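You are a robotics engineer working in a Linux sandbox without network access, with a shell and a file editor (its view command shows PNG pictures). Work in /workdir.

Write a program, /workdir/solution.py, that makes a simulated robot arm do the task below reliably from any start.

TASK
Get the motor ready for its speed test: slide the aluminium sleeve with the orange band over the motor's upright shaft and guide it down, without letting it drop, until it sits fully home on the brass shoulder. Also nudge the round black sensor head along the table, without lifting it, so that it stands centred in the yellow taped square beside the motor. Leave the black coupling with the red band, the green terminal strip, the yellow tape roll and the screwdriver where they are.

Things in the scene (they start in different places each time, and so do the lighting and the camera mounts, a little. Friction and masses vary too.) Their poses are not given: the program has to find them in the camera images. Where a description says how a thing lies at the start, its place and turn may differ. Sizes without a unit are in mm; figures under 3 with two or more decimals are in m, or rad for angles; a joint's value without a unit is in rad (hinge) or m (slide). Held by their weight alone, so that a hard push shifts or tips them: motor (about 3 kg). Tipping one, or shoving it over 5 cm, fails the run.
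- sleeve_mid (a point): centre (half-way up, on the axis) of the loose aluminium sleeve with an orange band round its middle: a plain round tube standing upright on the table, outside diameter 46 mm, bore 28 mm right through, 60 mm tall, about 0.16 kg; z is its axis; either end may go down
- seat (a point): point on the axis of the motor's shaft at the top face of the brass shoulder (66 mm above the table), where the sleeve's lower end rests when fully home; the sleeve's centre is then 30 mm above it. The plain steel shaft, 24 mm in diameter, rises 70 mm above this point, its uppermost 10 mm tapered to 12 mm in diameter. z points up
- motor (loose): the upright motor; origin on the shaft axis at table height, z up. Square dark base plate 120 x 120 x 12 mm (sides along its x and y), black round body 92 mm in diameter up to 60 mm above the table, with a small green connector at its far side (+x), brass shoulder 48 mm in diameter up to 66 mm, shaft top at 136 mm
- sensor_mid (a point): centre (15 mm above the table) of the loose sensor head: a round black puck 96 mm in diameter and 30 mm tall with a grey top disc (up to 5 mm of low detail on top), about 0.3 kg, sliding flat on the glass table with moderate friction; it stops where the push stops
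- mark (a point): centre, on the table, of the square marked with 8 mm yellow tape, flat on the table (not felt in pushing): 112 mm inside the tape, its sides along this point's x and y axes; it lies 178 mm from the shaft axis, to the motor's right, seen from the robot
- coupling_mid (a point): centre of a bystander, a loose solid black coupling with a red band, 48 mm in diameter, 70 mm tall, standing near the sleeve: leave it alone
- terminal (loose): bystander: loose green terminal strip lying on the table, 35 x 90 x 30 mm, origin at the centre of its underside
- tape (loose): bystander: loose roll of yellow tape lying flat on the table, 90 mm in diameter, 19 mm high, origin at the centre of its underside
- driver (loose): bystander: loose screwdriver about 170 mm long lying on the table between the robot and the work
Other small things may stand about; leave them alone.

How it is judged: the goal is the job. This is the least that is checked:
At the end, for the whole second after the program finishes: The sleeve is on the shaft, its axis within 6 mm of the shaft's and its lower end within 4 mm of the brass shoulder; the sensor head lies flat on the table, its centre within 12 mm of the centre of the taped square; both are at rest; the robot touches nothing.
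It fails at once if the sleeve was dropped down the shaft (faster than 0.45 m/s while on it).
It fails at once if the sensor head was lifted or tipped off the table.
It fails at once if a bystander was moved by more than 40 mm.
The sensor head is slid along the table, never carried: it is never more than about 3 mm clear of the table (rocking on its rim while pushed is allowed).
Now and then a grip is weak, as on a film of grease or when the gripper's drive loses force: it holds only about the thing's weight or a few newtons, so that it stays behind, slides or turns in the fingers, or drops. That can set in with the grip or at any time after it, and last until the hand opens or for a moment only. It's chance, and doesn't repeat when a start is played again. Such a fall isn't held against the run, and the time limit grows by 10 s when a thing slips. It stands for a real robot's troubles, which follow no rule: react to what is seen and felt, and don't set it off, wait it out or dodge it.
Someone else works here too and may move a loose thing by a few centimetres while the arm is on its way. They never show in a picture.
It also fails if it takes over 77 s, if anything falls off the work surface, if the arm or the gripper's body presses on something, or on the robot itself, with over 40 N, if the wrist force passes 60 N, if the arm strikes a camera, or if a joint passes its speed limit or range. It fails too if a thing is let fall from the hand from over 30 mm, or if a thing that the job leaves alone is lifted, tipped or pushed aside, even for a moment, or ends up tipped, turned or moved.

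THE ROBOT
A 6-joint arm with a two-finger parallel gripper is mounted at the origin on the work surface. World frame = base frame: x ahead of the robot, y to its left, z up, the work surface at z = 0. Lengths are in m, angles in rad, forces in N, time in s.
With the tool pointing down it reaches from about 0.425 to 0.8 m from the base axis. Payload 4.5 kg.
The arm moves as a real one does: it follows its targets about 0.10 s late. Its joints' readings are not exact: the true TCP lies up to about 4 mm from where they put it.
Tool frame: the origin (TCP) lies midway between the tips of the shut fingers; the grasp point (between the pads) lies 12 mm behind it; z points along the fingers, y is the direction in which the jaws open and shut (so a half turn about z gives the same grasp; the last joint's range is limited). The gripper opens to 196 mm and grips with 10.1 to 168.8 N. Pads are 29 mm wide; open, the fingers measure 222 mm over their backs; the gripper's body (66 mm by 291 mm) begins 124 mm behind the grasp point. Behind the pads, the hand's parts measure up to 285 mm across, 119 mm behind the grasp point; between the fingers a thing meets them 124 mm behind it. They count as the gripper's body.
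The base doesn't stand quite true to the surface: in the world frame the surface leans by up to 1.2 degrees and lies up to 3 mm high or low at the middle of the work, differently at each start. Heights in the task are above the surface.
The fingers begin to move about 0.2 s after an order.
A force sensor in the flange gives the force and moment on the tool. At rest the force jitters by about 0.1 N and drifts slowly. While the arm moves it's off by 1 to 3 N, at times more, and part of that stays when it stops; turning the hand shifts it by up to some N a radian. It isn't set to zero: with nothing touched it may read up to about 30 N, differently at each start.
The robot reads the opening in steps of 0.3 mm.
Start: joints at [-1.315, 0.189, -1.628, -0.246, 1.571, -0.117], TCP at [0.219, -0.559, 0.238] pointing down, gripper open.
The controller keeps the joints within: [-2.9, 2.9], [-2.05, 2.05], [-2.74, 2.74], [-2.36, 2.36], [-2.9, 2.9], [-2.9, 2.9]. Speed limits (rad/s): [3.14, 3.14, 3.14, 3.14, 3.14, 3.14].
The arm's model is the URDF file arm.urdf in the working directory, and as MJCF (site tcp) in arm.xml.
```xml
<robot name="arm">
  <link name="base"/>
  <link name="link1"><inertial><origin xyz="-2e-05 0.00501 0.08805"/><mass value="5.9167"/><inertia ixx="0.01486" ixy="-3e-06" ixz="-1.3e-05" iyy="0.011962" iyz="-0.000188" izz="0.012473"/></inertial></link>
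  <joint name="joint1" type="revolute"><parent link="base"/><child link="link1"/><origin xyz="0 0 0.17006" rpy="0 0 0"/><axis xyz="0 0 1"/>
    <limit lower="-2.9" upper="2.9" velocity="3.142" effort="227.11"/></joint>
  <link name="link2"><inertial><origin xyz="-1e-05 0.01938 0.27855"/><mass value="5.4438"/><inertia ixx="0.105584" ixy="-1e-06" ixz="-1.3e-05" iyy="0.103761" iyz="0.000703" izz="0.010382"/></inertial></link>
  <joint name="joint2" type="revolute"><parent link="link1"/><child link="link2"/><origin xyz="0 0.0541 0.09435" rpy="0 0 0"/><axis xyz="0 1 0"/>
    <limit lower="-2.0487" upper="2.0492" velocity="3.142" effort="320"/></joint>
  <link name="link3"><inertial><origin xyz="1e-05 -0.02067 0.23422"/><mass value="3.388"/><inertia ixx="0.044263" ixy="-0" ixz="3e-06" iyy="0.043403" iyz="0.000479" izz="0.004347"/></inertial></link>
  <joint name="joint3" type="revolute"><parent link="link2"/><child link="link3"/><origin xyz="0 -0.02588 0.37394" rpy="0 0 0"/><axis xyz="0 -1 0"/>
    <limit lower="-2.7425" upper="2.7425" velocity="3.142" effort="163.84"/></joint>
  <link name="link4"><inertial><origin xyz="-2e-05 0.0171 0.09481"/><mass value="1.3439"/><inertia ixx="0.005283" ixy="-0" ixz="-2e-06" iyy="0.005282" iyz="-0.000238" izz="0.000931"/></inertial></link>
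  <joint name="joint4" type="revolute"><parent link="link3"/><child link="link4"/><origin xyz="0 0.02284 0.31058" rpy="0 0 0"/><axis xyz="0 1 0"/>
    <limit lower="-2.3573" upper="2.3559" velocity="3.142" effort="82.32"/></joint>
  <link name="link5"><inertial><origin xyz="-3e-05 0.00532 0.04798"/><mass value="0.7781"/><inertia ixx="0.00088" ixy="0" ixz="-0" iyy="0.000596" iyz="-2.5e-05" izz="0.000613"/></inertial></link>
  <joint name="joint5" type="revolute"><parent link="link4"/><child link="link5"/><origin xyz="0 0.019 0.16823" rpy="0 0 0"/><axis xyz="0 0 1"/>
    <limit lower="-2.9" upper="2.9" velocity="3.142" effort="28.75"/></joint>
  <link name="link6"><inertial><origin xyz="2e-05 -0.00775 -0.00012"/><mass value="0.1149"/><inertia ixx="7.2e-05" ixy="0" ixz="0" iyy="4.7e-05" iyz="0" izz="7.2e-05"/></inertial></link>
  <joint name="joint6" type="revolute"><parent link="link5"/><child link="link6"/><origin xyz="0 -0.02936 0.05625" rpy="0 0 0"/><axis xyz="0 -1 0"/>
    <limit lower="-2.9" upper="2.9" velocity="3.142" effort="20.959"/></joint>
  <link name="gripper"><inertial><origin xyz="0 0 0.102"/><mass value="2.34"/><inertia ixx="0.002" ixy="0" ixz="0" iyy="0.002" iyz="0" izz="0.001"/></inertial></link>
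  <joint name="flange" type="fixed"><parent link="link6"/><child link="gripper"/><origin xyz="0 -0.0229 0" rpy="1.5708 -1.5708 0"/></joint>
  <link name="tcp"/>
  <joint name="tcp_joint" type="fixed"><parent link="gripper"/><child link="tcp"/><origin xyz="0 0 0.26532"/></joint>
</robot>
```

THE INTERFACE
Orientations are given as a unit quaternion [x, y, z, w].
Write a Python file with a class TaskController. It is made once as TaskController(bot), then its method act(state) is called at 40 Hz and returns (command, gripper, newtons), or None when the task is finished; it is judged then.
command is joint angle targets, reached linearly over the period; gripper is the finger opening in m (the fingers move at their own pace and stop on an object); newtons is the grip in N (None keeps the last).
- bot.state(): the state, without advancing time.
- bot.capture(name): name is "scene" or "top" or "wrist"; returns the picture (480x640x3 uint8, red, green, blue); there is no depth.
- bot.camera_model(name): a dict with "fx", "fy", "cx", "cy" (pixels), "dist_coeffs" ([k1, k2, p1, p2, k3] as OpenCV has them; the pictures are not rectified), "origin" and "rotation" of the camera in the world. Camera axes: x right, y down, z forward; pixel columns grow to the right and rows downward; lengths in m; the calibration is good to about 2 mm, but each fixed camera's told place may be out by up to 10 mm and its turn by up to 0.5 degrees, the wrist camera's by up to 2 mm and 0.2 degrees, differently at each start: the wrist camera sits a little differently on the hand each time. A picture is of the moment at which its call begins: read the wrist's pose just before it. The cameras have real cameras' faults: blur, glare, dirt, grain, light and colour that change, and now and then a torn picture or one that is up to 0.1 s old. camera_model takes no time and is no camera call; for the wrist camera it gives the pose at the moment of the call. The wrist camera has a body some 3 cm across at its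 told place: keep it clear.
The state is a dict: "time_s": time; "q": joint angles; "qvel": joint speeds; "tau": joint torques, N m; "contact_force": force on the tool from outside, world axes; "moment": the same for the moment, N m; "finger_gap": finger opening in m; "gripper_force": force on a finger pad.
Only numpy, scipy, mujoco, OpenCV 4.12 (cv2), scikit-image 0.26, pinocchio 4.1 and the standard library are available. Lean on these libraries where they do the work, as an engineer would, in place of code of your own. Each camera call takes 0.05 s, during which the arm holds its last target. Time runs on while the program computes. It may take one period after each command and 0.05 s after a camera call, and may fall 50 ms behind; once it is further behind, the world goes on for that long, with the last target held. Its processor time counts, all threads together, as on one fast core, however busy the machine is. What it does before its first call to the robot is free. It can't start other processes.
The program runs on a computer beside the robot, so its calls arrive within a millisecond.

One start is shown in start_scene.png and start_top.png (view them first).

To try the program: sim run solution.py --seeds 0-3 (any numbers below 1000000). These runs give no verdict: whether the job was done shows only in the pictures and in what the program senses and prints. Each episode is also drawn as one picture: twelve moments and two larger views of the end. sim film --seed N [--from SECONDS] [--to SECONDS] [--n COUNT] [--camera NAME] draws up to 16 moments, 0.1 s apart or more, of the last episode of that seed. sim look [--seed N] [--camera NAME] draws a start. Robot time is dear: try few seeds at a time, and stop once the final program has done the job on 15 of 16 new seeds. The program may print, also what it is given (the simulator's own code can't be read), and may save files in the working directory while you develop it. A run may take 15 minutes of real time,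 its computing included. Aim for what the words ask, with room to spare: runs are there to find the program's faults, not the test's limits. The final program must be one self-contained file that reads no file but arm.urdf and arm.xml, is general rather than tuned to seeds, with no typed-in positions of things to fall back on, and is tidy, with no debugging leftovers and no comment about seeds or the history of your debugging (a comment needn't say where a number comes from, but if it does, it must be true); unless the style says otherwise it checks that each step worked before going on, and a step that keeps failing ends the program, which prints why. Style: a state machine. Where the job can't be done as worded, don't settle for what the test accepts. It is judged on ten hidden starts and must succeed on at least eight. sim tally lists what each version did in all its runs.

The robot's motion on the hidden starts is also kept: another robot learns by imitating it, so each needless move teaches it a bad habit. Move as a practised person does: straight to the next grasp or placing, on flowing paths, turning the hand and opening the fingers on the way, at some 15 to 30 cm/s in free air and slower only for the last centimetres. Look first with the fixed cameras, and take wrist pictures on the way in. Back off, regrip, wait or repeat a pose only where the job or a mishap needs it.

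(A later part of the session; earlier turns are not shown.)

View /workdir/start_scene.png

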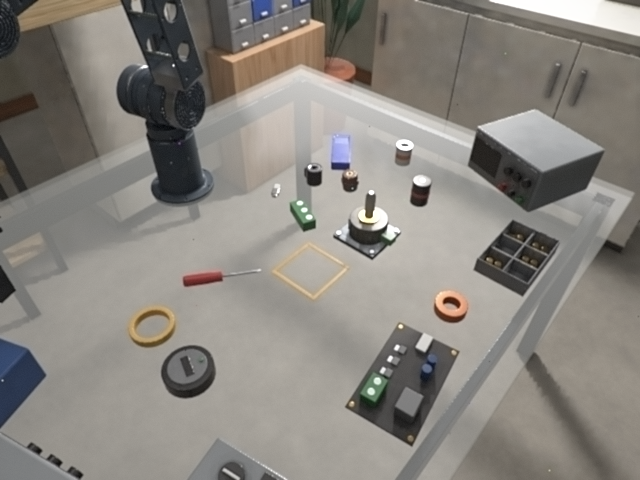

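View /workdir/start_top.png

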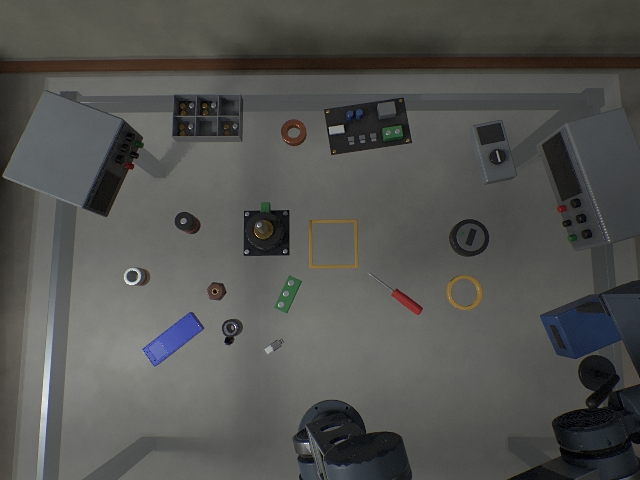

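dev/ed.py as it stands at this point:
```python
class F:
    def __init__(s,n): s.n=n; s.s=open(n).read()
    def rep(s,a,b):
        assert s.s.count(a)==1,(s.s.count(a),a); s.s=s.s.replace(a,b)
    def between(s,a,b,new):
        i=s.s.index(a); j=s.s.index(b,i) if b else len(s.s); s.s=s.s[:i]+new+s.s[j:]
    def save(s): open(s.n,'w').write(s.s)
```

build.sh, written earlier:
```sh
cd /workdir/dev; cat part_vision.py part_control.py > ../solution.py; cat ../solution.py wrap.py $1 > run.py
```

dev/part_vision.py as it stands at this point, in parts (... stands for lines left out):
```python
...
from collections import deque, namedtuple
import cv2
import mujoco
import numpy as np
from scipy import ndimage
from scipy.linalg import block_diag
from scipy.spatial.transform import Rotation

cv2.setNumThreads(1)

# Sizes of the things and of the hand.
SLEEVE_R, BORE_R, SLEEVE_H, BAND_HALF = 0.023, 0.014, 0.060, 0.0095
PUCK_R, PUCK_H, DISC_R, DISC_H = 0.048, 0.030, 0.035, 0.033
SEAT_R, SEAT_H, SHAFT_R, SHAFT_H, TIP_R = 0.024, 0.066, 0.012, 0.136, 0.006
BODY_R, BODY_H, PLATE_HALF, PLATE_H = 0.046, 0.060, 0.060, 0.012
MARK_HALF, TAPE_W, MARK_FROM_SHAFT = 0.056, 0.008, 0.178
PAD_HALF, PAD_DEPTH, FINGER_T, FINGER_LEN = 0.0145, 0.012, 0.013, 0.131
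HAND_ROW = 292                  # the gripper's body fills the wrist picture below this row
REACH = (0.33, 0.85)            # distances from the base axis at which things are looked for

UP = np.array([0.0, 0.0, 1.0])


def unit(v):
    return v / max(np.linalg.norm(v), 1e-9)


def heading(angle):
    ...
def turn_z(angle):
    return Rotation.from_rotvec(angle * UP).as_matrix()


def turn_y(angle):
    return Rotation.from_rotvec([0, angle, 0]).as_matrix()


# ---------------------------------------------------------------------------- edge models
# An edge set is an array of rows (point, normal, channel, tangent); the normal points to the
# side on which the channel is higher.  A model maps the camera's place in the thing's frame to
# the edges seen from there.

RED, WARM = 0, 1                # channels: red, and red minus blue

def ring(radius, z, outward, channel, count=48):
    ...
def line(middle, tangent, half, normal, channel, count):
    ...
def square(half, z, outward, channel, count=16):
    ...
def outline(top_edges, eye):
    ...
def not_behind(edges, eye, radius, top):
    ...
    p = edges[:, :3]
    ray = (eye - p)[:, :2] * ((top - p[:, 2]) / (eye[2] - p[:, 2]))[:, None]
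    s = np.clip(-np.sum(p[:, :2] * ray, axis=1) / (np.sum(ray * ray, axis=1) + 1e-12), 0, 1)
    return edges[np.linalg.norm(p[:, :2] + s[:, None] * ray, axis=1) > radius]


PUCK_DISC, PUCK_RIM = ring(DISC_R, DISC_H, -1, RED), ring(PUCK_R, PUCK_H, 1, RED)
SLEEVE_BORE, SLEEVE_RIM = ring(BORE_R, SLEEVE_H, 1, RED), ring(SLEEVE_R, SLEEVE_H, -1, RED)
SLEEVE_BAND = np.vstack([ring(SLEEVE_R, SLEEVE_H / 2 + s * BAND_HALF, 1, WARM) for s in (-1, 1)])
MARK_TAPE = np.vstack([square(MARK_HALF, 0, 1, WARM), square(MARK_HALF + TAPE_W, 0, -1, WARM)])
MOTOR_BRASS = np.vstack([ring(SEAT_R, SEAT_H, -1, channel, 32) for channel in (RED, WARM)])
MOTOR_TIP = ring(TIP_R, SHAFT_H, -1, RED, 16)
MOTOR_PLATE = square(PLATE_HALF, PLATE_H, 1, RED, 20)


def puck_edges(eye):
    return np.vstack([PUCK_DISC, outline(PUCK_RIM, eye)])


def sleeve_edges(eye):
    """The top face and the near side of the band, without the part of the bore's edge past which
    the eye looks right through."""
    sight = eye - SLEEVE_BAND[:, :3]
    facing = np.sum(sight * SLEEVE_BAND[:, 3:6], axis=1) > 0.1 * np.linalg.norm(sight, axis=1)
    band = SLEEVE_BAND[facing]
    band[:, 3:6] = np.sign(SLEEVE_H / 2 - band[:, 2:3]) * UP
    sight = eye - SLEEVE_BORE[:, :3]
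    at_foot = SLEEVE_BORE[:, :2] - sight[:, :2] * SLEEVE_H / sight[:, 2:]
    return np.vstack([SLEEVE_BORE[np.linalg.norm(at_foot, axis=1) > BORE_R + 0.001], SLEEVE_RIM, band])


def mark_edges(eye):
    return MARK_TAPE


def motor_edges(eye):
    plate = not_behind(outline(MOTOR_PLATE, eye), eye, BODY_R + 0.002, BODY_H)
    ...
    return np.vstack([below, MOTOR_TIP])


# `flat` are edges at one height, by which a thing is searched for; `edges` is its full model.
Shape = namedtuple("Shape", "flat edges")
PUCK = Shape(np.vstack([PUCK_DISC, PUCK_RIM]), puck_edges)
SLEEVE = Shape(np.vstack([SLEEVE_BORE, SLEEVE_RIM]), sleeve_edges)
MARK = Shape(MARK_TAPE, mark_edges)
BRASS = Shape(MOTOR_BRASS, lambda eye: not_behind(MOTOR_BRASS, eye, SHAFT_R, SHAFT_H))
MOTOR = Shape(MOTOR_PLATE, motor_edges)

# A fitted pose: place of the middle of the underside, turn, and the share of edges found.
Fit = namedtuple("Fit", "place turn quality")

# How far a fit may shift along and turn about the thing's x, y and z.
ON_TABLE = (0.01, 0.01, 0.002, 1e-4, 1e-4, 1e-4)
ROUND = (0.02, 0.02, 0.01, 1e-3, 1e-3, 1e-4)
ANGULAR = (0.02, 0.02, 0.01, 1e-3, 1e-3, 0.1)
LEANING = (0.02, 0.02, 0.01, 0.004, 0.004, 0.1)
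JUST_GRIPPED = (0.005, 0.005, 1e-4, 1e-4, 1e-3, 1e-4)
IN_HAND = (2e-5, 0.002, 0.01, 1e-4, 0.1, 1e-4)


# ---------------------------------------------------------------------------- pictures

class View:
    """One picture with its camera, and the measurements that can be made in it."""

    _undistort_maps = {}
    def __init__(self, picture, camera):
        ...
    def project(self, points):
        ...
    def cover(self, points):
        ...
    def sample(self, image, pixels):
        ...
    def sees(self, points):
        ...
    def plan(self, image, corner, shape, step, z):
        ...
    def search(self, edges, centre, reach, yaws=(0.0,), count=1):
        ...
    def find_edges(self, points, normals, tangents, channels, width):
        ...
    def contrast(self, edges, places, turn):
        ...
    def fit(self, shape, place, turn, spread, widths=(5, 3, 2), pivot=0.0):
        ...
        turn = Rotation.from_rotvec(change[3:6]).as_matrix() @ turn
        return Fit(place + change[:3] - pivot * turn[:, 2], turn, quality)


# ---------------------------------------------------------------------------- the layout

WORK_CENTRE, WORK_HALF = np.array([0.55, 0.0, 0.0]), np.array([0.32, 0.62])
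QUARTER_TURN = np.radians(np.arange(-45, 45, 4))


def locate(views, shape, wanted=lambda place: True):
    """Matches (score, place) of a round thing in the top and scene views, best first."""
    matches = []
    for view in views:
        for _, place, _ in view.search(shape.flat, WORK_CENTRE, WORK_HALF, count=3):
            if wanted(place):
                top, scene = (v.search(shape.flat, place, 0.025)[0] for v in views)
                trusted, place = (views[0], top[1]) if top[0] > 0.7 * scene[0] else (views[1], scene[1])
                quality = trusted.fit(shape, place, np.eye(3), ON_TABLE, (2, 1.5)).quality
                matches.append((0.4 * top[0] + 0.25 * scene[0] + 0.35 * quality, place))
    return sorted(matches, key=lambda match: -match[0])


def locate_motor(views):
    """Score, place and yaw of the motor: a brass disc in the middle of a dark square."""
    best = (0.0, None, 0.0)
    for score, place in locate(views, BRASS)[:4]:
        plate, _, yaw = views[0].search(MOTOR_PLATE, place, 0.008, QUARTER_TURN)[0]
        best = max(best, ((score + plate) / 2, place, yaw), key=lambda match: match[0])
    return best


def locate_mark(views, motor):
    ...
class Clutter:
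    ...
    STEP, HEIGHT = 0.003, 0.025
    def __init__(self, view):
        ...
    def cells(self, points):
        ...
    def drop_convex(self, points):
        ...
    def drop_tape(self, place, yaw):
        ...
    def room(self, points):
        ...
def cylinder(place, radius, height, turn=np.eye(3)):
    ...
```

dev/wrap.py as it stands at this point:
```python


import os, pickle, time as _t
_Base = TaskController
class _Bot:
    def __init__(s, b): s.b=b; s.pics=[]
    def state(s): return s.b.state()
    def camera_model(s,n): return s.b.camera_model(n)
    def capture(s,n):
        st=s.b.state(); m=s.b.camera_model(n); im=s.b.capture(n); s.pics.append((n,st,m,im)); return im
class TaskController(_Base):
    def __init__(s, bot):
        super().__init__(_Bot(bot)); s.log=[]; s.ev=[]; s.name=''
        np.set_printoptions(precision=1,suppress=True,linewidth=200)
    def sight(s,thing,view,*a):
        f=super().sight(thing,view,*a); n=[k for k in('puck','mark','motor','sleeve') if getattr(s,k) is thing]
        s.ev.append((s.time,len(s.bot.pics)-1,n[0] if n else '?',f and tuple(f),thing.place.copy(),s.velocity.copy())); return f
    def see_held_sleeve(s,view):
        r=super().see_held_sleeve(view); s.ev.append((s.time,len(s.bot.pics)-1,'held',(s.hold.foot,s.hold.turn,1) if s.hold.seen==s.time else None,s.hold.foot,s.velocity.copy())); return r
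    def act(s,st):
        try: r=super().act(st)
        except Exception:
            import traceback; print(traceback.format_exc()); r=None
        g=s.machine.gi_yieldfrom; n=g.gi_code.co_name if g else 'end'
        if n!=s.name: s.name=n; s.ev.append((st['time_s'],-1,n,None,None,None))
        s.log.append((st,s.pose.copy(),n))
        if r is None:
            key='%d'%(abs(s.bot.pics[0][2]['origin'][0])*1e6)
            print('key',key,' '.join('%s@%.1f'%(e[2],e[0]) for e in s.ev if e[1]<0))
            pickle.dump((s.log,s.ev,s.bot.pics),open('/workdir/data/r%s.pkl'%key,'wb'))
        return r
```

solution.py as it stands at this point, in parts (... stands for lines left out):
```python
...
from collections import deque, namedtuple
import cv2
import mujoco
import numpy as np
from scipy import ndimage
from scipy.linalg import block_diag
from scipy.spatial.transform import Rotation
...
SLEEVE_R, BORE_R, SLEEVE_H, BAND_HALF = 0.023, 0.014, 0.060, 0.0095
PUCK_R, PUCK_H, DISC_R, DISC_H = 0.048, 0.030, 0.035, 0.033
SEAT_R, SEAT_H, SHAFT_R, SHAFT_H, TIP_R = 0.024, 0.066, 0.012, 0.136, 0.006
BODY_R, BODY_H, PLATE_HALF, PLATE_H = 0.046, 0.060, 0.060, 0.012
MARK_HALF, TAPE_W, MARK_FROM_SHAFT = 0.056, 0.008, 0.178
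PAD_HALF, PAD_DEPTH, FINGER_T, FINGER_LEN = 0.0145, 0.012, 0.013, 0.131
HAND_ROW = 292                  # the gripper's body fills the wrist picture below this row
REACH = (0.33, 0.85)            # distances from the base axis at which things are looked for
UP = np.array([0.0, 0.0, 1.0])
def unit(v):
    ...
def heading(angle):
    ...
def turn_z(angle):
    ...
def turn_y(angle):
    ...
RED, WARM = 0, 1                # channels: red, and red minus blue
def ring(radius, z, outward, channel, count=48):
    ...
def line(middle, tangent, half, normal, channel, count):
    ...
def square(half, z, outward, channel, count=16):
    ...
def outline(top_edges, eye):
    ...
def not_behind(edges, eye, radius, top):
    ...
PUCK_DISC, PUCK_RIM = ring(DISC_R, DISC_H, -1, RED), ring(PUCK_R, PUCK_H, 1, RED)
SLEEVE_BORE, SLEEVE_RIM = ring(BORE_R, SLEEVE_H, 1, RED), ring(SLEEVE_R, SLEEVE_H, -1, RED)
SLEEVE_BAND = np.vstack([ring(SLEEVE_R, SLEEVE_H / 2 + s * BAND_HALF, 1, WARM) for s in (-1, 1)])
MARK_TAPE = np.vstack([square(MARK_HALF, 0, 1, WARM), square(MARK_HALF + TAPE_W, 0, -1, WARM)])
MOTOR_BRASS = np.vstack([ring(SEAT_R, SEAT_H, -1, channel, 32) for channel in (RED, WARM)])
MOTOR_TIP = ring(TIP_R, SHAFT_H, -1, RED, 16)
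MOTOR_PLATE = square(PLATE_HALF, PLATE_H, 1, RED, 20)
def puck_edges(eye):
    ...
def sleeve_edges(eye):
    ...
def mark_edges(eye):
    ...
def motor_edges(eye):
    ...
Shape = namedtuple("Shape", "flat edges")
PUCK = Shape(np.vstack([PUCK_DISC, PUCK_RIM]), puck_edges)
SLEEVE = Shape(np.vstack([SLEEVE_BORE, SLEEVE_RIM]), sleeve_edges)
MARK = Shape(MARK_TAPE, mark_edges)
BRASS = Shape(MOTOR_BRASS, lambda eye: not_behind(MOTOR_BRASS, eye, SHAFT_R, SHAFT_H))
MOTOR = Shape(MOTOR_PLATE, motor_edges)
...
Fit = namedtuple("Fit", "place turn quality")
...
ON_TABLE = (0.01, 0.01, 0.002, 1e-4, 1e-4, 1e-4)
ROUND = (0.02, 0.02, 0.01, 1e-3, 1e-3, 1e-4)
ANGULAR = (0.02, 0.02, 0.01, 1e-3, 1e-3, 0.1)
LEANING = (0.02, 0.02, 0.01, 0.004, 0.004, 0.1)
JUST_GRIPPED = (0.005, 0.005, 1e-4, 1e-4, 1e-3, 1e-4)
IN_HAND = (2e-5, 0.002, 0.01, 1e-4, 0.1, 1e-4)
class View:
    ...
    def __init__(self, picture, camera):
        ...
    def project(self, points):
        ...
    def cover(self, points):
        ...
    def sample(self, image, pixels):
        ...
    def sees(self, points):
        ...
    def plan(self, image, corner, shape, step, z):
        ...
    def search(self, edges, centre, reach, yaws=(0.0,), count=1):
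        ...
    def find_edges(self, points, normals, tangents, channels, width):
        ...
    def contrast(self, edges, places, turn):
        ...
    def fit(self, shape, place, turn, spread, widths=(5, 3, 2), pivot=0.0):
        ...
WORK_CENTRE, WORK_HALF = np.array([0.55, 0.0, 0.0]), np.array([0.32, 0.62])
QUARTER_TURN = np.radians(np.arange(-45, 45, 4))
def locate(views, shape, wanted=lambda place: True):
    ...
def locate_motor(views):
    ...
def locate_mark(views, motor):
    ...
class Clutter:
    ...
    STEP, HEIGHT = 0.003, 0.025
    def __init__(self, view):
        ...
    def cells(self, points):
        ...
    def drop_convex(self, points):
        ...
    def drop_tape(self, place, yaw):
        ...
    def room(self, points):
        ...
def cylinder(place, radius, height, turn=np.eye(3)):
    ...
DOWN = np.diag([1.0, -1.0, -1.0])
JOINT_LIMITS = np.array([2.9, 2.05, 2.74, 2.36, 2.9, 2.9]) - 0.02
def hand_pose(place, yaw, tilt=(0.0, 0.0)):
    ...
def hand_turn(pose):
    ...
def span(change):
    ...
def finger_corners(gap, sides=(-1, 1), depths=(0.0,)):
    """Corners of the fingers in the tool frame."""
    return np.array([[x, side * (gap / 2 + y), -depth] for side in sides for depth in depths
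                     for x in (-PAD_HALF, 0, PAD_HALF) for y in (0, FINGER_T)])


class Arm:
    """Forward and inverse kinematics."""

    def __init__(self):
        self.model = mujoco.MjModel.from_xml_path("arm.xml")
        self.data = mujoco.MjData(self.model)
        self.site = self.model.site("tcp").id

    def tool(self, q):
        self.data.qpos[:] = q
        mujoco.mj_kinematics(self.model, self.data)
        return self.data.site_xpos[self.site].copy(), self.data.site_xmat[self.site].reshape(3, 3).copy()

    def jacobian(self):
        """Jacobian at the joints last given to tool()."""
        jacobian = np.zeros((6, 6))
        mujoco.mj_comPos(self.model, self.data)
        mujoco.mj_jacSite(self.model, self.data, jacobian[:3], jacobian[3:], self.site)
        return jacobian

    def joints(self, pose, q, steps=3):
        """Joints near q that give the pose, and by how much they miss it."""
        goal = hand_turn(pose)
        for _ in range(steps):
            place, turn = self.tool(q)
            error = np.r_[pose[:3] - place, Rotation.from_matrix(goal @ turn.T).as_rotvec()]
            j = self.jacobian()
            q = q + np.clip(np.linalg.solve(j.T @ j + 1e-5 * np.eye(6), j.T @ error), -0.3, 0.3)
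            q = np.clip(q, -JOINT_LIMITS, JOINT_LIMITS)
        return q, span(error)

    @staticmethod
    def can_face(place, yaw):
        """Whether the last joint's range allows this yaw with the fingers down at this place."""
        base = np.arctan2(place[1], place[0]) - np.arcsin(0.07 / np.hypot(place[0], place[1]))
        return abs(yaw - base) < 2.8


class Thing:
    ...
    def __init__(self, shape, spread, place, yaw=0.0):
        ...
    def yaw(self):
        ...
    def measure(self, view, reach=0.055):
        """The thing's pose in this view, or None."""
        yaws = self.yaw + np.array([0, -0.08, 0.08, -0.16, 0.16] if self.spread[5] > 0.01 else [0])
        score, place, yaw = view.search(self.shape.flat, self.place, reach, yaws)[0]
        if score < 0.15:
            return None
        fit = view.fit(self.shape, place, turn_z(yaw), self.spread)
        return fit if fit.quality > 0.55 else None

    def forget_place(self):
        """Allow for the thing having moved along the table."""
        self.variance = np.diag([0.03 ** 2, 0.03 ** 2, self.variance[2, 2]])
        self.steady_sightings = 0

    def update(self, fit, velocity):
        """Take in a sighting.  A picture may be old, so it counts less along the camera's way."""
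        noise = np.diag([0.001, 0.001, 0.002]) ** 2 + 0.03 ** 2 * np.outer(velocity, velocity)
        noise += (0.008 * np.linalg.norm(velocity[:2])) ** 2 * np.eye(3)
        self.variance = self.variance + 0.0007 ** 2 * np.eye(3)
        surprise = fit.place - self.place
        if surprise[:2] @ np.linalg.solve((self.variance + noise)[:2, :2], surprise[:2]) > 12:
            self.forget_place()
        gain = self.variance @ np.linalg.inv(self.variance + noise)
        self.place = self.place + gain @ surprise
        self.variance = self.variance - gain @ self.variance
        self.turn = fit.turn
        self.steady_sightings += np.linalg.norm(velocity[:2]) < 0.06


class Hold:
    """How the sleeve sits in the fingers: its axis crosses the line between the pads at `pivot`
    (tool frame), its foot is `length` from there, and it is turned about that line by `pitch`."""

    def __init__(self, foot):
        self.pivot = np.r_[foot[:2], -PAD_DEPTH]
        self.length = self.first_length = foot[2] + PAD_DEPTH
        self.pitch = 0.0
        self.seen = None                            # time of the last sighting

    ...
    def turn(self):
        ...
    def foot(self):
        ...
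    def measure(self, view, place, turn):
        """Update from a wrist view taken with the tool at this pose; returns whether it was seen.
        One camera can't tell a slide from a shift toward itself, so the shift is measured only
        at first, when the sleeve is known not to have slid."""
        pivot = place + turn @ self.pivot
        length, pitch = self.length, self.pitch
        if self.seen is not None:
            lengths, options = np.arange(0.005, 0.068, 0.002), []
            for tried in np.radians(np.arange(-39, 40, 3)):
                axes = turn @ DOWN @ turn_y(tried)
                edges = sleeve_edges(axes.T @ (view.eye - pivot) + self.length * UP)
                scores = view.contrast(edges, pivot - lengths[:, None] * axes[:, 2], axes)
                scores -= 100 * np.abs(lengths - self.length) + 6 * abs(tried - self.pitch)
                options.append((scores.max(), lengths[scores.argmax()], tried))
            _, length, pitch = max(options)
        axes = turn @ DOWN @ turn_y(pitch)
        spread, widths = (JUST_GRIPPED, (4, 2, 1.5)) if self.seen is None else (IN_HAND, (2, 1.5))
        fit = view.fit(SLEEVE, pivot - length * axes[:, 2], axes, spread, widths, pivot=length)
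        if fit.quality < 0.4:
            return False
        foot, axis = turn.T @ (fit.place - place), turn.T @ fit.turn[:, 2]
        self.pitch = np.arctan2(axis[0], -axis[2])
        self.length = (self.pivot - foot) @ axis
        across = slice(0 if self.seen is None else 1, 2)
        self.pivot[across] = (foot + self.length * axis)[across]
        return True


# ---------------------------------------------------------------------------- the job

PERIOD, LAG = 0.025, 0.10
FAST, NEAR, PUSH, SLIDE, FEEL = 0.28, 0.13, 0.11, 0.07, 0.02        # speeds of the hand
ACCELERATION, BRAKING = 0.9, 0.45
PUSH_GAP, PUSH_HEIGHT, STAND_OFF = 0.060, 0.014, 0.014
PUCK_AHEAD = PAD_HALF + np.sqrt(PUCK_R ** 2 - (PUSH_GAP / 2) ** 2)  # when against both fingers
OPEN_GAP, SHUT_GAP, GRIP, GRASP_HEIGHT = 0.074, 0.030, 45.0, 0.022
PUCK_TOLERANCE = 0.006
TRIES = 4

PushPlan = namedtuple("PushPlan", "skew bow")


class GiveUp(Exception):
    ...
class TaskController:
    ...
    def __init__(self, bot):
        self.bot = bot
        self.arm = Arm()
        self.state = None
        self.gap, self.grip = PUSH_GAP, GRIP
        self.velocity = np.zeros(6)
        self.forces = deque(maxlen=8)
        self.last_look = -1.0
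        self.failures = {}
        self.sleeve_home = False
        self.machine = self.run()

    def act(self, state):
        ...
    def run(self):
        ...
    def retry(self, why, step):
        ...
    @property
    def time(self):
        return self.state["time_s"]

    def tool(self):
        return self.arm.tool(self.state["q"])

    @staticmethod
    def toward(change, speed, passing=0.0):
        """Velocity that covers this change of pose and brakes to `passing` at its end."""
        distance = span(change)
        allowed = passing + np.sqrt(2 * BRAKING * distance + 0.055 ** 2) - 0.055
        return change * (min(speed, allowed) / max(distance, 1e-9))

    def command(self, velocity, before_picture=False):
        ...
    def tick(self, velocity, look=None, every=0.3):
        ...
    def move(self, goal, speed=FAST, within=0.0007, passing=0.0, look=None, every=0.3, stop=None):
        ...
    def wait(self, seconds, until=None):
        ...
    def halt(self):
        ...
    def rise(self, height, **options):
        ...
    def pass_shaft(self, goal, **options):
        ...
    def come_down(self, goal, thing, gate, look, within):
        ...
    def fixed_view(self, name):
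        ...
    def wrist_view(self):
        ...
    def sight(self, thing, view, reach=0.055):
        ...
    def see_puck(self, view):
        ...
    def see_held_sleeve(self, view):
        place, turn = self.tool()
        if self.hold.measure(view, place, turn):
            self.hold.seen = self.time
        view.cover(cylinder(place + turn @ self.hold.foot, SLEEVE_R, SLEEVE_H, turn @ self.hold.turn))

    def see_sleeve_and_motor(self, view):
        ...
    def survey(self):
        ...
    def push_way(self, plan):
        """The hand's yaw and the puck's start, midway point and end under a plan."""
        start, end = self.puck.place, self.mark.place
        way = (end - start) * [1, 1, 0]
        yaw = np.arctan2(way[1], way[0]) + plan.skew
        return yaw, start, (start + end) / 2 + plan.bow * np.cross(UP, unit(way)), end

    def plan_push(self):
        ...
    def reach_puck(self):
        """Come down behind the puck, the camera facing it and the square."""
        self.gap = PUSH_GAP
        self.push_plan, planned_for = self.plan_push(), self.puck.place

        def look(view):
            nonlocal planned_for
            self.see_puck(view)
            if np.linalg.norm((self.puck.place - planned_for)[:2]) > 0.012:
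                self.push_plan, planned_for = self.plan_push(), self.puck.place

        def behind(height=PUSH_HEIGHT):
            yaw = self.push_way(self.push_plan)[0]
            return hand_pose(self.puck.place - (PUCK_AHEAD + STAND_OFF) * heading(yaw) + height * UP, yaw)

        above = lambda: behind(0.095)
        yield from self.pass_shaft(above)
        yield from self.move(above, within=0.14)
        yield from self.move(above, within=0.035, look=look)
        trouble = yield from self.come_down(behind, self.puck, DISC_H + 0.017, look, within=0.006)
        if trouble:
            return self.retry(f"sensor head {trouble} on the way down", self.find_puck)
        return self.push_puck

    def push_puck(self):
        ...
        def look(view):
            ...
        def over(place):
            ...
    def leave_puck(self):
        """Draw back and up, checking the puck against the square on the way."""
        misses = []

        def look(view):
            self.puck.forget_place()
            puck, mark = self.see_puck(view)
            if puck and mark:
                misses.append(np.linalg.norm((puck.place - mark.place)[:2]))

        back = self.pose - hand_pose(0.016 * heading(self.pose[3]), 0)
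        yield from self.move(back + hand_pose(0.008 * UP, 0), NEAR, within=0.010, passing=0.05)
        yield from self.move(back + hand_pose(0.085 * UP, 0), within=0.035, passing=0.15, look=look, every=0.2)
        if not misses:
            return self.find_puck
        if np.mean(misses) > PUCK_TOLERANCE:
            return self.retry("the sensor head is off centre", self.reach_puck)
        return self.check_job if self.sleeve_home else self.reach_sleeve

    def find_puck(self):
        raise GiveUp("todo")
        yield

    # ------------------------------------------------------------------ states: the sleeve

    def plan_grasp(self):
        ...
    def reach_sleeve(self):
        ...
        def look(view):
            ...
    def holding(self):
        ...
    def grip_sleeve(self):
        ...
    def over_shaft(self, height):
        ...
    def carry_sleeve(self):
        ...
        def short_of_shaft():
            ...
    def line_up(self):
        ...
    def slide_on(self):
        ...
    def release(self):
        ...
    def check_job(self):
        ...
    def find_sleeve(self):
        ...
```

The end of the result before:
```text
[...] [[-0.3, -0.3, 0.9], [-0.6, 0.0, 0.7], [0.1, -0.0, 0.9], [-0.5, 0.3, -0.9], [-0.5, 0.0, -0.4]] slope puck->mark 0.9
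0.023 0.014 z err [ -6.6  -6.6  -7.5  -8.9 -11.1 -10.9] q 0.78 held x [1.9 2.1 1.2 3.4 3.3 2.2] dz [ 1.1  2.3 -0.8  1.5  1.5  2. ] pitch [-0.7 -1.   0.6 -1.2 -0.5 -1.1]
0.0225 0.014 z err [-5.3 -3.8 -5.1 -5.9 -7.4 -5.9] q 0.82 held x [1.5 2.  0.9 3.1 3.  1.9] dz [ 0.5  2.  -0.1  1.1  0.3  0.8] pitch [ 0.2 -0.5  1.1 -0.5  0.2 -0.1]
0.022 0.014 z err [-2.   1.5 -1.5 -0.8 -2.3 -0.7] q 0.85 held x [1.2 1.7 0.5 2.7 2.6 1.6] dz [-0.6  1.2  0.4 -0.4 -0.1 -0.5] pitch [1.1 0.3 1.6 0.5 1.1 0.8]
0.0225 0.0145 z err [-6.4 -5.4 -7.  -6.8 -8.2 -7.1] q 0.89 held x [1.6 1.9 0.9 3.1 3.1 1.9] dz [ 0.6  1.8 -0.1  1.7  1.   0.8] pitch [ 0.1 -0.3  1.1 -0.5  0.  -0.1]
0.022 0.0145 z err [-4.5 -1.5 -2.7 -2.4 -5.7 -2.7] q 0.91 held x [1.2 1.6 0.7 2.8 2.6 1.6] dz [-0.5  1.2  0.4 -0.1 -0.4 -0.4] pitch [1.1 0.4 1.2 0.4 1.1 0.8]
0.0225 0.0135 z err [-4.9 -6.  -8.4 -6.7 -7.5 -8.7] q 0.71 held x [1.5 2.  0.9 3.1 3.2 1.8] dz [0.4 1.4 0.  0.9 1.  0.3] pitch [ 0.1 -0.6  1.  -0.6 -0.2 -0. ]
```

```bash
cd /workdir/dev; python - <<'E'
from ed import F
v=F('part_vision.py')
v.rep("SLEEVE_R, BORE_R, SLEEVE_H, BAND_HALF = 0.023, 0.014, 0.060, 0.0095","SLEEVE_R, BORE_R, SLEEVE_H, BAND_HALF = 0.023, 0.014, 0.060, 0.0095\nFACE_R = 0.022                  # the sleeve's end face, inside its chamfer")
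v.rep("ring(BORE_R, SLEEVE_H, 1, RED), ring(SLEEVE_R, SLEEVE_H, -1, RED)","ring(BORE_R, SLEEVE_H, 1, RED), ring(FACE_R, SLEEVE_H, -1, RED)")
v.rep("REACH = (0.33, 0.85)            # distances from the base axis at which things are looked for\n","")
v.rep("UP = np.array([0.0, 0.0, 1.0])","X, Y, UP = np.eye(3)")
v.rep("Rotation.from_rotvec([0, angle, 0])","Rotation.from_rotvec(angle * Y)")
v.rep("LEANING = (0.02, 0.02, 0.01, 0.004, 0.004, 0.1)","LEANING = (0.02, 0.02, 0.01, 0.015, 0.015, 0.1)\nROLLED = (0.02, 0.02, 0.002, 1e-4, 1e-4, 0.2)")
v.rep("def mark_edges(eye):",'''def lying_edges(eye):
    """The band of a sleeve that lies along x: its two borders and its outline."""
    turn, shift = turn_y(np.pi / 2), SLEEVE_R * UP - SLEEVE_H / 2 * X
    borders = band_edges(turn.T @ (eye - shift))
    for columns in (slice(0, 3), slice(3, 6), slice(7, 10)):
        borders[:, columns] = borders[:, columns] @ turn.T
    borders[:, :3] += shift
    side = unit(np.cross(X, eye - SLEEVE_R * UP))
    return np.vstack([borders] + [line(SLEEVE_R * (UP + n), X, BAND_HALF, -n, WARM, 8) for n in (side, -side)])


def mark_edges(eye):''')
v.between("def sleeve_edges(eye):","    sight = eye - SLEEVE_BORE",'''def band_edges(eye):
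    """The borders of the orange band on the side that faces the eye."""
    sight = eye - SLEEVE_BAND[:, :3]
    band = SLEEVE_BAND[np.sum(sight * SLEEVE_BAND[:, 3:6], axis=1) > 0.1 * np.linalg.norm(sight, axis=1)]
    band[:, 3:6] = np.sign(SLEEVE_H / 2 - band[:, 2:3]) * UP
    return band


def sleeve_edges(eye):
    """The band and the top face, less the part of the bore past which the eye looks right through."""
''')
v.rep("    return np.vstack([SLEEVE_BORE[np.linalg.norm(at_foot, axis=1) > BORE_R + 0.001], SLEEVE_RIM, band])","    bore = SLEEVE_BORE[np.linalg.norm(at_foot, axis=1) > BORE_R + 0.001]\n    return np.vstack([bore, SLEEVE_RIM, band_edges(eye)])")
v.rep("MARK_TAPE = np","""LYING_BAND = np.vstack(
    [line(1.5 * SLEEVE_R * UP + BAND_HALF * n, Y, SLEEVE_R, -n, WARM, 16) for n in (X, -X)]
    + [line(1.5 * SLEEVE_R * UP + FACE_R * n, X, BAND_HALF, -n, WARM, 8) for n in (Y, -Y)])
MARK_TAPE = np""")
v.rep("MARK = Shape(","LYING_SLEEVE = Shape(LYING_BAND, lying_edges)\nMARK = Shape(")
v.rep("QUARTER_TURN = np.radians(np.arange(-45, 45, 4))","QUARTER_TURN, HALF_TURN = np.radians(np.arange(-45, 45, 4)), np.radians(np.arange(-90, 90, 12))")
v.between("def locate(","def locate_motor",'''def locate(views, shape, wanted=lambda place: True):
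    """Matches (score, place) of a round thing in the top and scene views, best first."""
    matches = [(0.0, WORK_CENTRE)]
    for view in views:
        for _, place, _ in view.search(shape.flat, WORK_CENTRE, WORK_HALF, count=3):
            if wanted(place):
                top, scene = (v.search(shape.flat, place, 0.025)[0] for v in views)
                trusted, place = (views[0], top[1]) if top[0] > 0.7 * scene[0] else (views[1], scene[1])
                quality = trusted.fit(shape, place, np.eye(3), ON_TABLE, (2, 1.5)).quality
                matches.append((0.4 * top[0] + 0.25 * scene[0] + 0.35 * quality, place))
    return sorted(matches, key=lambda match: -match[0])


''')
v.save()

c=F('part_control.py')
c.rep('''    @staticmethod
    def can_face''','''    def can_follow(self, poses, q):
        """Whether the arm can go from joints q through these poses without folding its wrist far."""
        for start, end in zip(poses, poses[1:]):
            for pose in np.linspace(start, end, 8):
                q, miss = self.joints(pose, q, 5)
                if miss > 0.001 or abs(q[3]) > 2.0 or np.any(np.abs(q) > JOINT_LIMITS - 0.05):
                    return False
        return True

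    @staticmethod
    def can_face''')
c.between("        yaws = self.yaw + np","    def forget_place",'''        yaws = self.yaw + np.array([0, -0.08, 0.08, -0.16, 0.16] if self.spread[5] > 0.01 else [0])
        _, place, yaw = view.search(self.shape.flat, self.place, reach, yaws)[0]
        fit = view.fit(self.shape, place, turn_z(yaw), self.spread)
        if fit.quality < 0.7:
            unmoved = view.fit(self.shape, self.place, turn_z(self.yaw), self.spread)
            fit = max(fit, unmoved, key=lambda f: f.quality)
        return fit if fit.quality > 0.55 else None

''')
c.rep("self.steady_sightings += np.linalg.norm(velocity[:2]) < 0.06","self.steady_sightings += np.linalg.norm(velocity[:2]) < 0.10")
c.between("    def __init__(self, foot):","    @property\n    def turn",'''    def __init__(self, middle, pitch):
        """`middle` is the sleeve's centre in the tool frame."""
        self.pitch = pitch
        axis = self.turn[:, 2]
        above_middle = (-PAD_DEPTH - middle[2]) / axis[2]
        self.pivot, self.length = middle + above_middle * axis, SLEEVE_H / 2 + above_middle
        self.fresh = pitch == 0                     # gripped upright, and not measured since
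        self.slipped = False

''')
c.between("        pivot = place + turn @ self.pivot","# -----------",'''        pivot = place + turn @ self.pivot
        fresh, self.fresh = self.fresh, False
        length, pitch = (self.length, self.pitch) if fresh else self.search(view, pivot, turn)
        axes = turn @ DOWN @ turn_y(pitch)
        spread, widths = (JUST_GRIPPED, (4, 2, 1.5)) if fresh else (IN_HAND, (2, 1.5))
        fit = view.fit(SLEEVE, pivot - length * axes[:, 2], axes, spread, widths, pivot=length)
        if fit.quality < 0.4:
            return False
        foot, axis = turn.T @ (fit.place - place), turn.T @ fit.turn[:, 2]
        length, pitch = (self.pivot - foot) @ axis, np.arctan2(axis[0], -axis[2])
        if fresh:
            self.pivot = foot + length * axis
        self.pivot[1] += 0.5 * (foot[1] - self.pivot[1])
        if abs(length - self.length) > 0.005 or abs(pitch - self.pitch) > 0.07:
            self.length, self.pitch, self.slipped = length, pitch, True
        return True

    def search(self, view, pivot, turn):
        """The length and pitch that match the view best; a change must be worth its while."""
        lengths, options = np.arange(0.006, 0.07, 0.002), []
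        for pitch in self.pitch + np.radians(np.arange(-36, 37, 3)):
            axes = turn @ DOWN @ turn_y(pitch)
            edges = sleeve_edges(axes.T @ (view.eye - pivot) + self.length * UP)
            scores = view.contrast(edges, pivot - lengths[:, None] * axes[:, 2], axes)
            scores -= 100 * np.abs(lengths - self.length) + 6 * abs(pitch - self.pitch)
            options.append((scores.max(), lengths[scores.argmax()], pitch))
        return max(options)[1:]


''')
c.rep("OPEN_GAP, SHUT_GAP, GRIP, GRASP_HEIGHT = 0.074, 0.030, 45.0, 0.022\nPUCK_TOLERANCE = 0.006","OPEN_GAP, SHUT_GAP, GRASP_HEIGHT = 0.074, 0.030, 0.022\nGRIP, FIRM_GRIP = 45.0, 100.0\nLEAN = np.pi / 4                # of the hand, to pick up a fallen sleeve\nPUCK_TOLERANCE = 0.007")
c.rep("FAST, NEAR, PUSH, SLIDE, FEEL = 0.28, 0.13, 0.11, 0.07, 0.02 ","FAST, NEAR, PUSH, SLIDE, FEEL = 0.28, 0.14, 0.11, 0.07, 0.02 ")
c.rep("""        if self.hold.measure(view, place, turn):
            self.hold.seen = self.time
""","""        if self.hold.measure(view, place, turn):
            self.hold_seen = self.time
        if self.hold.slipped:
            self.grip = FIRM_GRIP
""")
c.rep("""        self.last_look = -1.0
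""","""        self.last_look = self.hold_seen = -1.0
""")
c.rep("""        yaw = np.arctan2(way[1], way[0]) + plan.skew
        return yaw,""","""        bearing = np.arctan2(start[1], start[0])
        yaw = (np.arctan2(way[1], way[0]) - bearing + np.pi) % (2 * np.pi) - np.pi + bearing + plan.skew
        return yaw,""")
c.rep("above = lambda: behind(0.095)","above = lambda: behind(0.11)")
c.rep("""        if not misses:
            return self.find_puck
        if np.mean(misses) > PUCK_TOLERANCE:
            return self.retry("the sensor head is off centre", self.reach_puck)
        return self.check_job if self.sleeve_home else self.reach_sleeve
""","""        if not misses:
            return self.retry("sensor head not seen after the push", self.find_puck)
        return self.judge_puck(np.mean(misses))

    def judge_puck(self, miss):
        if miss > PUCK_TOLERANCE:
            return self.retry("the sensor head is off centre", self.reach_puck)
        return None if self.sleeve_home else self.reach_sleeve
""")
c.between("    def find_puck(self):",None,'''    def puck_offset(self, view, reach):
        """The puck's place relative to the square in a fixed camera's view, or None."""
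        puck = Thing(PUCK, ON_TABLE, self.puck.place).measure(view, reach)
        if puck:
            view.cover(cylinder(puck.place, PUCK_R, DISC_H))
            mark = Thing(MARK, ON_TABLE, self.mark.place, self.mark.yaw).measure(view, 0.025)
            if mark:
                return (puck.place - mark.place) * [1, 1, 0]
        return None

    def find_puck(self):
        """Rise and look for a puck that isn't where it was expected."""
        yield from self.rise(self.puck.place[2] + 0.17, within=0.002)
        yield from self.wait(2 * LAG)
        self.puck.forget_place()
        if not self.sight(self.puck, self.wrist_view(), 0.15):
            offsets = (self.puck_offset(self.fixed_view(name), 0.2) for name in ("top", "scene"))
            offset = next((offset for offset in offsets if offset is not None), None)
            if offset is None:
                return self.retry("the sensor head can't be seen", self.find_puck)
            self.puck.place = self.mark.place + offset
        return self.judge_puck(np.linalg.norm((self.puck.place - self.mark.place)[:2]))

    # ------------------------------------------------------------------ states: the sleeve

    def plan_grasp(self):
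        """The yaw nearest to the present one that leaves the open fingers room."""
        options = []
        for yaw in self.pose[3] + np.radians(np.arange(-180, 181, 7.5)):
            if self.arm.can_face(self.sleeve.place, yaw) and self.arm.can_face(self.motor.place, yaw):
                room = self.clutter.room(self.sleeve.place + finger_corners(OPEN_GAP) @ turn_z(yaw).T)
                options.append((min(room, 0.028) - 0.006 * abs(yaw - self.pose[3]), yaw))
        return max(options)[1]

    def reach_sleeve(self):
        """Go to the sleeve, seeing the motor on the way, and bring the fingers down round it."""
        self.gap, self.grip = OPEN_GAP, GRIP
        yaw, planned_for = self.plan_grasp(), self.sleeve.place

        def look(view):
            nonlocal yaw, planned_for
            self.sight(self.sleeve, view)
            if np.linalg.norm((self.sleeve.place - planned_for)[:2]) > 0.012:
                yaw, planned_for = self.plan_grasp(), self.sleeve.place

        around = lambda height=GRASP_HEIGHT: hand_pose(self.sleeve.place + height * UP, yaw)
        above = lambda: around(0.15)
        if span((around() - self.pose) * [1, 1, 0, 1, 1, 1]) > 0.03:
            yield from self.rise(self.sleeve.place[2] + 0.09, within=0.03, passing=0.15)
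            yield from self.pass_shaft(above, look=lambda view: self.sight(self.motor, view), every=0.6)
            yield from self.move(above, within=0.14)
            yield from self.move(above, within=0.03, look=look)
        trouble = yield from self.come_down(around, self.sleeve, SLEEVE_H + 0.02, look, within=0.006)
        if trouble:
            return self.retry(f"sleeve {trouble} on the way down", self.find_sleeve)
        self.gap = SHUT_GAP
        yield from self.move(around, NEAR)
        self.carry_yaw = yaw
        return (yield from self.grip_sleeve(self.sleeve.place + SLEEVE_H / 2 * UP, 0.0))

    def holding(self):
        return abs(self.state["finger_gap"] - 2 * SLEEVE_R) < 0.004

    def grip_sleeve(self, middle, pitch):
        """Wait for the closing fingers to press on something as thick as the sleeve."""
        yield from self.wait(0.7, lambda: self.holding() and self.state["gripper_force"] > 0.7 * GRIP)
        if not self.holding():
            return self.retry("the fingers didn't close on the sleeve", self.find_sleeve)
        place, turn = self.tool()
        self.hold, self.picked_at = Hold(turn.T @ (middle - place), pitch), self.pose.copy()
        self.see_held_sleeve(self.wrist_view())
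        self.hold.slipped, self.last_look = False, self.time
        return self.lift_sleeve

    def lift_sleeve(self):
        """Lift the sleeve clear of its neighbours, watching that it comes along."""
        slipping = lambda: self.hold.slipped or not self.holding()
        if (yield from self.rise(self.pose[2] + 0.115, within=0.035, passing=0.15,
                                 look=self.see_held_sleeve, every=0.2, stop=slipping)):
            return self.carry_sleeve
        return self.retry("the sleeve slipped while being lifted", self.put_back)

    def put_back(self):
        """Lower a slipping sleeve until the table takes its weight, so as to grip it anew."""
        yield from self.wait(0.3, lambda: span(self.velocity) < 0.02)
        if self.holding():
            self.see_held_sleeve(self.wrist_view())
            place, turn = self.tool()
            lowest = cylinder(place + turn @ self.hold.foot, SLEEVE_R, SLEEVE_H, turn @ self.hold.turn)[:, 2].min()
            near = self.pose.copy()
            near[2] = max(place[2] - lowest + self.sleeve.place[2] + 0.008, self.picked_at[2])
            yield from self.move(near, NEAR, 0.003, FEEL, stop=lambda: not self.holding())
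            zero = np.median(self.forces, axis=0)
            landed = lambda: self.forces[-1][2] - zero[2] > 5 or not self.holding()
            yield from self.move(self.picked_at, 1.5 * FEEL, stop=landed)
            self.halt()
        return self.find_sleeve

    def holding_pose(self, foot, axis, yaw, hold):
        """Hand pose that puts the held sleeve's foot at `foot`, with its axis along `axis`."""
        pose = hand_pose(np.zeros(3), yaw)
        held_axis = hand_turn(pose) @ hold.turn[:, 2]
        pose[4:] = (unit(np.cross(held_axis, axis)) * np.arccos(np.clip(held_axis @ axis, -1, 1)))[:2]
        pose[:3] = foot - hand_turn(pose) @ hold.foot
        return pose

    def over_shaft(self, height):
        """Hand pose that lines the held sleeve up with the shaft, its foot `height` over the table."""
        axis = self.motor.turn[:, 2]
        return self.holding_pose(self.motor.place + height * axis, axis, self.carry_yaw, self.hold)

    def carry_sleeve(self):
        """Take the sleeve over the shaft, allowing for any slip that the camera sees."""
        lost = lambda: not self.holding()
        short = hand_pose(0.05 * unit((self.motor.place - self.sleeve.place) * [1, 1, 0]), 0)
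        carried = yield from self.move(lambda: self.over_shaft(SHAFT_H + 0.035) - short, FAST, 0.025, 0.15,
                                       self.see_held_sleeve, 0.35, lost)
        carried = carried and (yield from self.move(lambda: self.over_shaft(SHAFT_H + 0.03), FAST, 0.015, 0,
                                                    self.see_sleeve_and_motor, 0.25, lost))
        return self.line_up if carried else self.retry("the sleeve slipped out", self.find_sleeve)

    def line_up(self):
        """Sink toward the shaft's tip until fresh pictures agree that the sleeve is over it."""
        self.motor.steady_sightings = 0
        deadline = self.time + 2.5
        while self.holding():
            change = self.over_shaft(SHAFT_H + 0.004) - self.pose
            level = change * [1, 1, 0, 1, 1, 1]
            sure = self.motor.steady_sightings >= 2 and self.time - self.hold_seen < 0.5 and span(level) < 0.0012
            if change[2] > -0.008 and (sure or self.time > deadline and self.motor.steady_sightings):
                return self.slide_on
            if self.time > deadline:
                return self.retry("the motor can't be seen under the sleeve", self.look_at_motor)
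            velocity = self.toward(level, FAST) + self.toward(change - level, 0.05)
            yield from self.tick(velocity, self.see_sleeve_and_motor, 0.2)
        return self.retry("the sleeve slipped out", self.find_sleeve)

    def look_at_motor(self):
        """Draw the sleeve aside, so that the camera has the whole motor in view."""
        aside = self.over_shaft(SHAFT_H + 0.04) - hand_pose(0.07 * heading(self.carry_yaw), 0)
        yield from self.rise(aside[2], within=0.015)
        yield from self.move(aside, within=0.002)
        yield from self.wait(2 * LAG)
        self.motor.forget_place()
        self.sight(self.motor, self.wrist_view(), 0.08)
        yield from self.move(lambda: self.over_shaft(SHAFT_H + 0.03), within=0.015)
        return self.line_up

    def slide_on(self):
        """Guide the sleeve down the shaft, giving way to side forces, until the shoulder stops it."""
        axis = self.motor.turn[:, 2]
        zero = np.median(self.forces, axis=0)
        deadline = self.time + 7.0
        while self.time < deadline:
            if not self.holding():
                self.halt()
                return self.retry("the sleeve slipped out", self.find_sleeve)
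            place, turn = self.tool()
            height = (place + turn @ self.hold.foot - self.motor.place) @ axis
            force = np.mean(list(self.forces)[-2:], axis=0) - zero
            side = force * [1, 1, 0]
            fingers_at_seat = place[2] < self.motor.place[2] + SEAT_H + 0.006
            if fingers_at_seat or (height < SEAT_H + 0.008 and force[2] > 4 + 0.4 * np.linalg.norm(side)):
                self.halt()
                return self.release
            if force[2] > 12 and force[2] > 1.5 * np.linalg.norm(side) or np.linalg.norm(force) > 25:
                break
            speed = 0.045 if height > SHAFT_H - 0.012 else np.clip(4 * (height - SEAT_H - 0.004), FEEL, SLIDE)
            speed *= np.clip(1.25 - force[2] / 12, 0.1, 1)
            give = 0.0015 * unit(side) * np.clip(np.linalg.norm(side) - 1.5, 0, 10)
            yield self.command(hand_pose(give - speed * axis, 0))
        self.halt()
        return self.check_stop

    def check_stop(self):
        """The sleeve has stopped early: either it has slid in the fingers and is home, or it is caught."""
        yield from self.wait(2 * LAG)
        self.see_held_sleeve(self.wrist_view())
        place, turn = self.tool()
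        if (place + turn @ self.hold.foot - self.motor.place)[2] < SEAT_H + 0.008:
            return self.release
        step = self.retry("the sleeve caught on the shaft", self.line_up)
        yield from self.rise(self.over_shaft(SHAFT_H + 0.025)[2], speed=SLIDE, within=0.005)
        return step

    def open_and_rise(self, height):
        self.gap = OPEN_GAP
        yield from self.wait(0.7, lambda: self.state["finger_gap"] > 2 * SLEEVE_R + 0.008)
        yield from self.rise(height, speed=0.2, within=0.004)

    def release(self):
        """Let go and rise clear of the shaft."""
        yield from self.open_and_rise(self.motor.place[2] + SHAFT_H + 0.025)
        return self.check_sleeve

    def seated(self, view):
        """Whether this view shows the sleeve on the shoulder."""
        seat = self.motor.place + SEAT_H * self.motor.turn[:, 2]
        place = view.search(SLEEVE.flat, seat, 0.008)[0][1]
        fit = view.fit(SLEEVE, place, self.motor.turn, ROUND, (3, 2))
        return fit.quality > 0.5 and np.linalg.norm((fit.place - seat)[:2]) < 0.007 and fit.place[2] < seat[2] + 0.01

    def check_sleeve(self):
        """See that the sleeve stands on the shoulder."""
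        for _ in range(3):
            yield from self.wait(LAG)
            if self.seated(self.wrist_view()):
                return self.check_puck
        return self.retry("the sleeve isn't seen on the shoulder", self.find_sleeve)

    def check_puck(self):
        """See that the puck has stayed in its square meanwhile."""
        self.sleeve_home = True
        misses = []
        for name in ("top", "scene"):
            offset = self.puck_offset(self.fixed_view(name), 0.06)
            yield from self.wait(PERIOD)
            if offset is not None:
                if np.linalg.norm(offset) < PUCK_TOLERANCE + 0.002:
                    return None
                misses.append(offset)
        if not misses:
            print("The fixed cameras can't see the sensor head now; it was centred after the push.")
            return None
        self.puck.place = self.mark.place + misses[0]
        self.puck.forget_place()
        return self.retry("the sensor head has been moved", self.reach_puck)

    # ------------------------------------------------------------------ states: after a slip

    def spot_sleeve(self, view, centre, reach):
        """The sleeve as a Thing, standing or lying where the table was free before, or None."""
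        free = lambda place: (self.clutter.room(place) > 0.004
                              and np.linalg.norm((place - self.puck.place)[:2]) > PUCK_R + 0.015)
        view.cover(cylinder(self.motor.place, BODY_R, SEAT_H))
        found = []
        for shape, spread, yaws in ((SLEEVE, ON_TABLE, (0.0,)), (LYING_SLEEVE, ROLLED, HALF_TURN)):
            for score, place, yaw in view.search(shape.flat, centre, reach, yaws, count=4):
                if score > 0.4 and free(place):
                    fit = view.fit(shape, place, turn_z(yaw), spread, (3, 2))
                    if fit.quality > 0.55 and score + fit.quality > 1.15:
                        thing = Thing(shape, ROUND if shape is SLEEVE else ROLLED, fit.place)
                        thing.turn = fit.turn
                        found.append((score + fit.quality, thing))
        return max(found, key=lambda match: match[0])[1] if found else None

    def find_sleeve(self):
        """Open the hand and see where the sleeve has come to rest."""
        table = (self.sleeve.place[2] + self.motor.place[2]) / 2
        over_motor = np.linalg.norm(self.pose[:2] - self.motor.place[:2]) < 0.07
        yield from self.open_and_rise(table + (SHAFT_H + 0.025 if over_motor else SLEEVE_H + 0.04))
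        yield from self.wait(0.3)
        view = self.wrist_view()
        if self.seated(view):
            return self.check_puck
        sleeve = self.spot_sleeve(view, np.r_[self.pose[:2], table], 0.2)
        for name in ("top", "scene"):
            if not sleeve:
                yield from self.wait(PERIOD)
                sleeve = self.spot_sleeve(self.fixed_view(name), WORK_CENTRE + table * UP, WORK_HALF + 0.05)
        if not sleeve:
            return self.retry("the sleeve can't be seen", self.clear_view)
        self.sleeve = sleeve
        return self.reach_sleeve if sleeve.shape is SLEEVE else self.reach_fallen_sleeve

    def clear_view(self):
        """Take the arm out of the top camera's way, to where the wrist camera faces the motor."""
        side = heading(np.arctan2(self.motor.place[1], self.motor.place[0]) - np.pi / 2)
        yield from self.rise(0.2, within=0.03)
        yield from self.move(hand_pose(self.motor.place + 0.2 * side + 0.24 * UP, np.pi / 2), within=0.002)
        return self.find_sleeve

    def plan_fallen_grasp(self):
        """Hand pose that grips the lying sleeve leaning by 45 degrees, so that leaning as far the
        other way stands it upright, and the yaw at which to take it to the shaft."""
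        middle = self.sleeve.place + SLEEVE_R * UP
        hold = Hold(-PAD_DEPTH * UP, -LEAN)
        options = []
        for yaw in self.sleeve.yaw + np.pi * np.arange(-2, 3):
            grasp = hand_pose(np.zeros(3), yaw, LEAN * heading(yaw + np.pi / 2))
            grasp[:3] = middle + 0.004 * UP + hand_turn(grasp) @ (PAD_DEPTH * UP)
            lifted = grasp + hand_pose(0.13 * UP, 0)
            fingers = grasp[:3] + finger_corners(OPEN_GAP, depths=(0, 0.02, 0.04, 0.06)) @ hand_turn(grasp).T
            room = self.clutter.room(fingers)
            shaft = turn_z(yaw).T @ (self.motor.place - middle)
            hits_shaft = 0 < shaft[0] < 0.15 and abs(shaft[1]) < 0.17
            if room < 0.002 or hits_shaft or not self.arm.can_follow([self.pose, lifted, grasp], self.q):
                continue
            for carry_yaw in sorted(yaw + np.radians(np.arange(-180, 181, 30)), key=lambda a: abs(a - yaw)):
                ends = [self.holding_pose(self.motor.place + height * UP, UP, carry_yaw, hold)
                        for height in (SHAFT_H + 0.04, SEAT_H)]
                if self.arm.can_follow([self.pose, lifted] + ends, self.q):
                    turning = abs(yaw - self.pose[3]) + abs(carry_yaw - yaw)
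                    options.append((min(room, 0.02) - 0.002 * turning, grasp, carry_yaw))
                    break
        if not options:
            raise GiveUp("the fallen sleeve lies where the hand can't grip it")
        return max(options, key=lambda option: option[0])[1:]

    def reach_fallen_sleeve(self):
        """Measure the lying sleeve from above, then grip it with the hand leaning."""
        self.gap, self.grip = OPEN_GAP, GRIP
        yaw = self.pose[3] if self.arm.can_face(self.sleeve.place, self.pose[3]) else 0.0
        above = lambda: hand_pose(self.sleeve.place - 0.04 * heading(yaw) + (SHAFT_H + 0.03) * UP, yaw)
        look = lambda view: self.sight(self.sleeve, view)
        yield from self.rise(above()[2], within=0.03)
        yield from self.move(above, within=0.06)
        yield from self.move(above, within=0.003, look=look)
        self.sleeve.steady_sightings, deadline = 0, self.time + 2.0
        while self.sleeve.steady_sightings < 2:
            if self.time > deadline:
                return self.retry("the fallen sleeve isn't seen from above", self.find_sleeve)
            yield from self.tick(self.toward(above() - self.pose, NEAR), look, 0.2)
        grasp, self.carry_yaw = self.plan_fallen_grasp()
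        yield from self.move(grasp + hand_pose(0.13 * UP, 0), within=0.012)
        yield from self.move(grasp + hand_pose(0.06 * UP, 0), NEAR, 0.01, NEAR)
        zero = np.median(self.forces, axis=0)
        if not (yield from self.move(grasp, NEAR / 2, 0.002, stop=lambda: self.forces[-1][2] - zero[2] > 7)):
            self.halt()
            return self.retry("the hand bumped on the way to the fallen sleeve", self.find_sleeve)
        self.gap = SHUT_GAP
        return (yield from self.grip_sleeve(self.sleeve.place + SLEEVE_R * UP, -LEAN))
''')
c.save()
w=F('wrap.py'); w.rep("s.hold.seen==","s.hold_seen=="); w.save()
E
sh build.sh; cd ..; python - <<'E'
from solution import *
np.set_printoptions(precision=3,suppress=True)
g=hand_pose(np.zeros(3),0,LEAN*heading(np.pi/2)); R=hand_turn(g); print('tool z',R[:,2],'camera',R@[.077,0,-.245],'sleeve axis',R@Hold(-PAD_DEPTH*UP,-LEAN).turn[:,2])
h=Hold(-PAD_DEPTH*UP,-LEAN); p=TaskController.holding_pose(None,np.zeros(3),UP,0,h); print(p,hand_turn(p)@[.077,0,-.245])
E
```

```text
tool z [-0.707  0.    -0.707] camera [ 0.228 -0.     0.119] sleeve axis [-0. -0.  1.]
[-0.008  0.     0.022  0.     0.     0.785] [0.228 0.    0.119]
```

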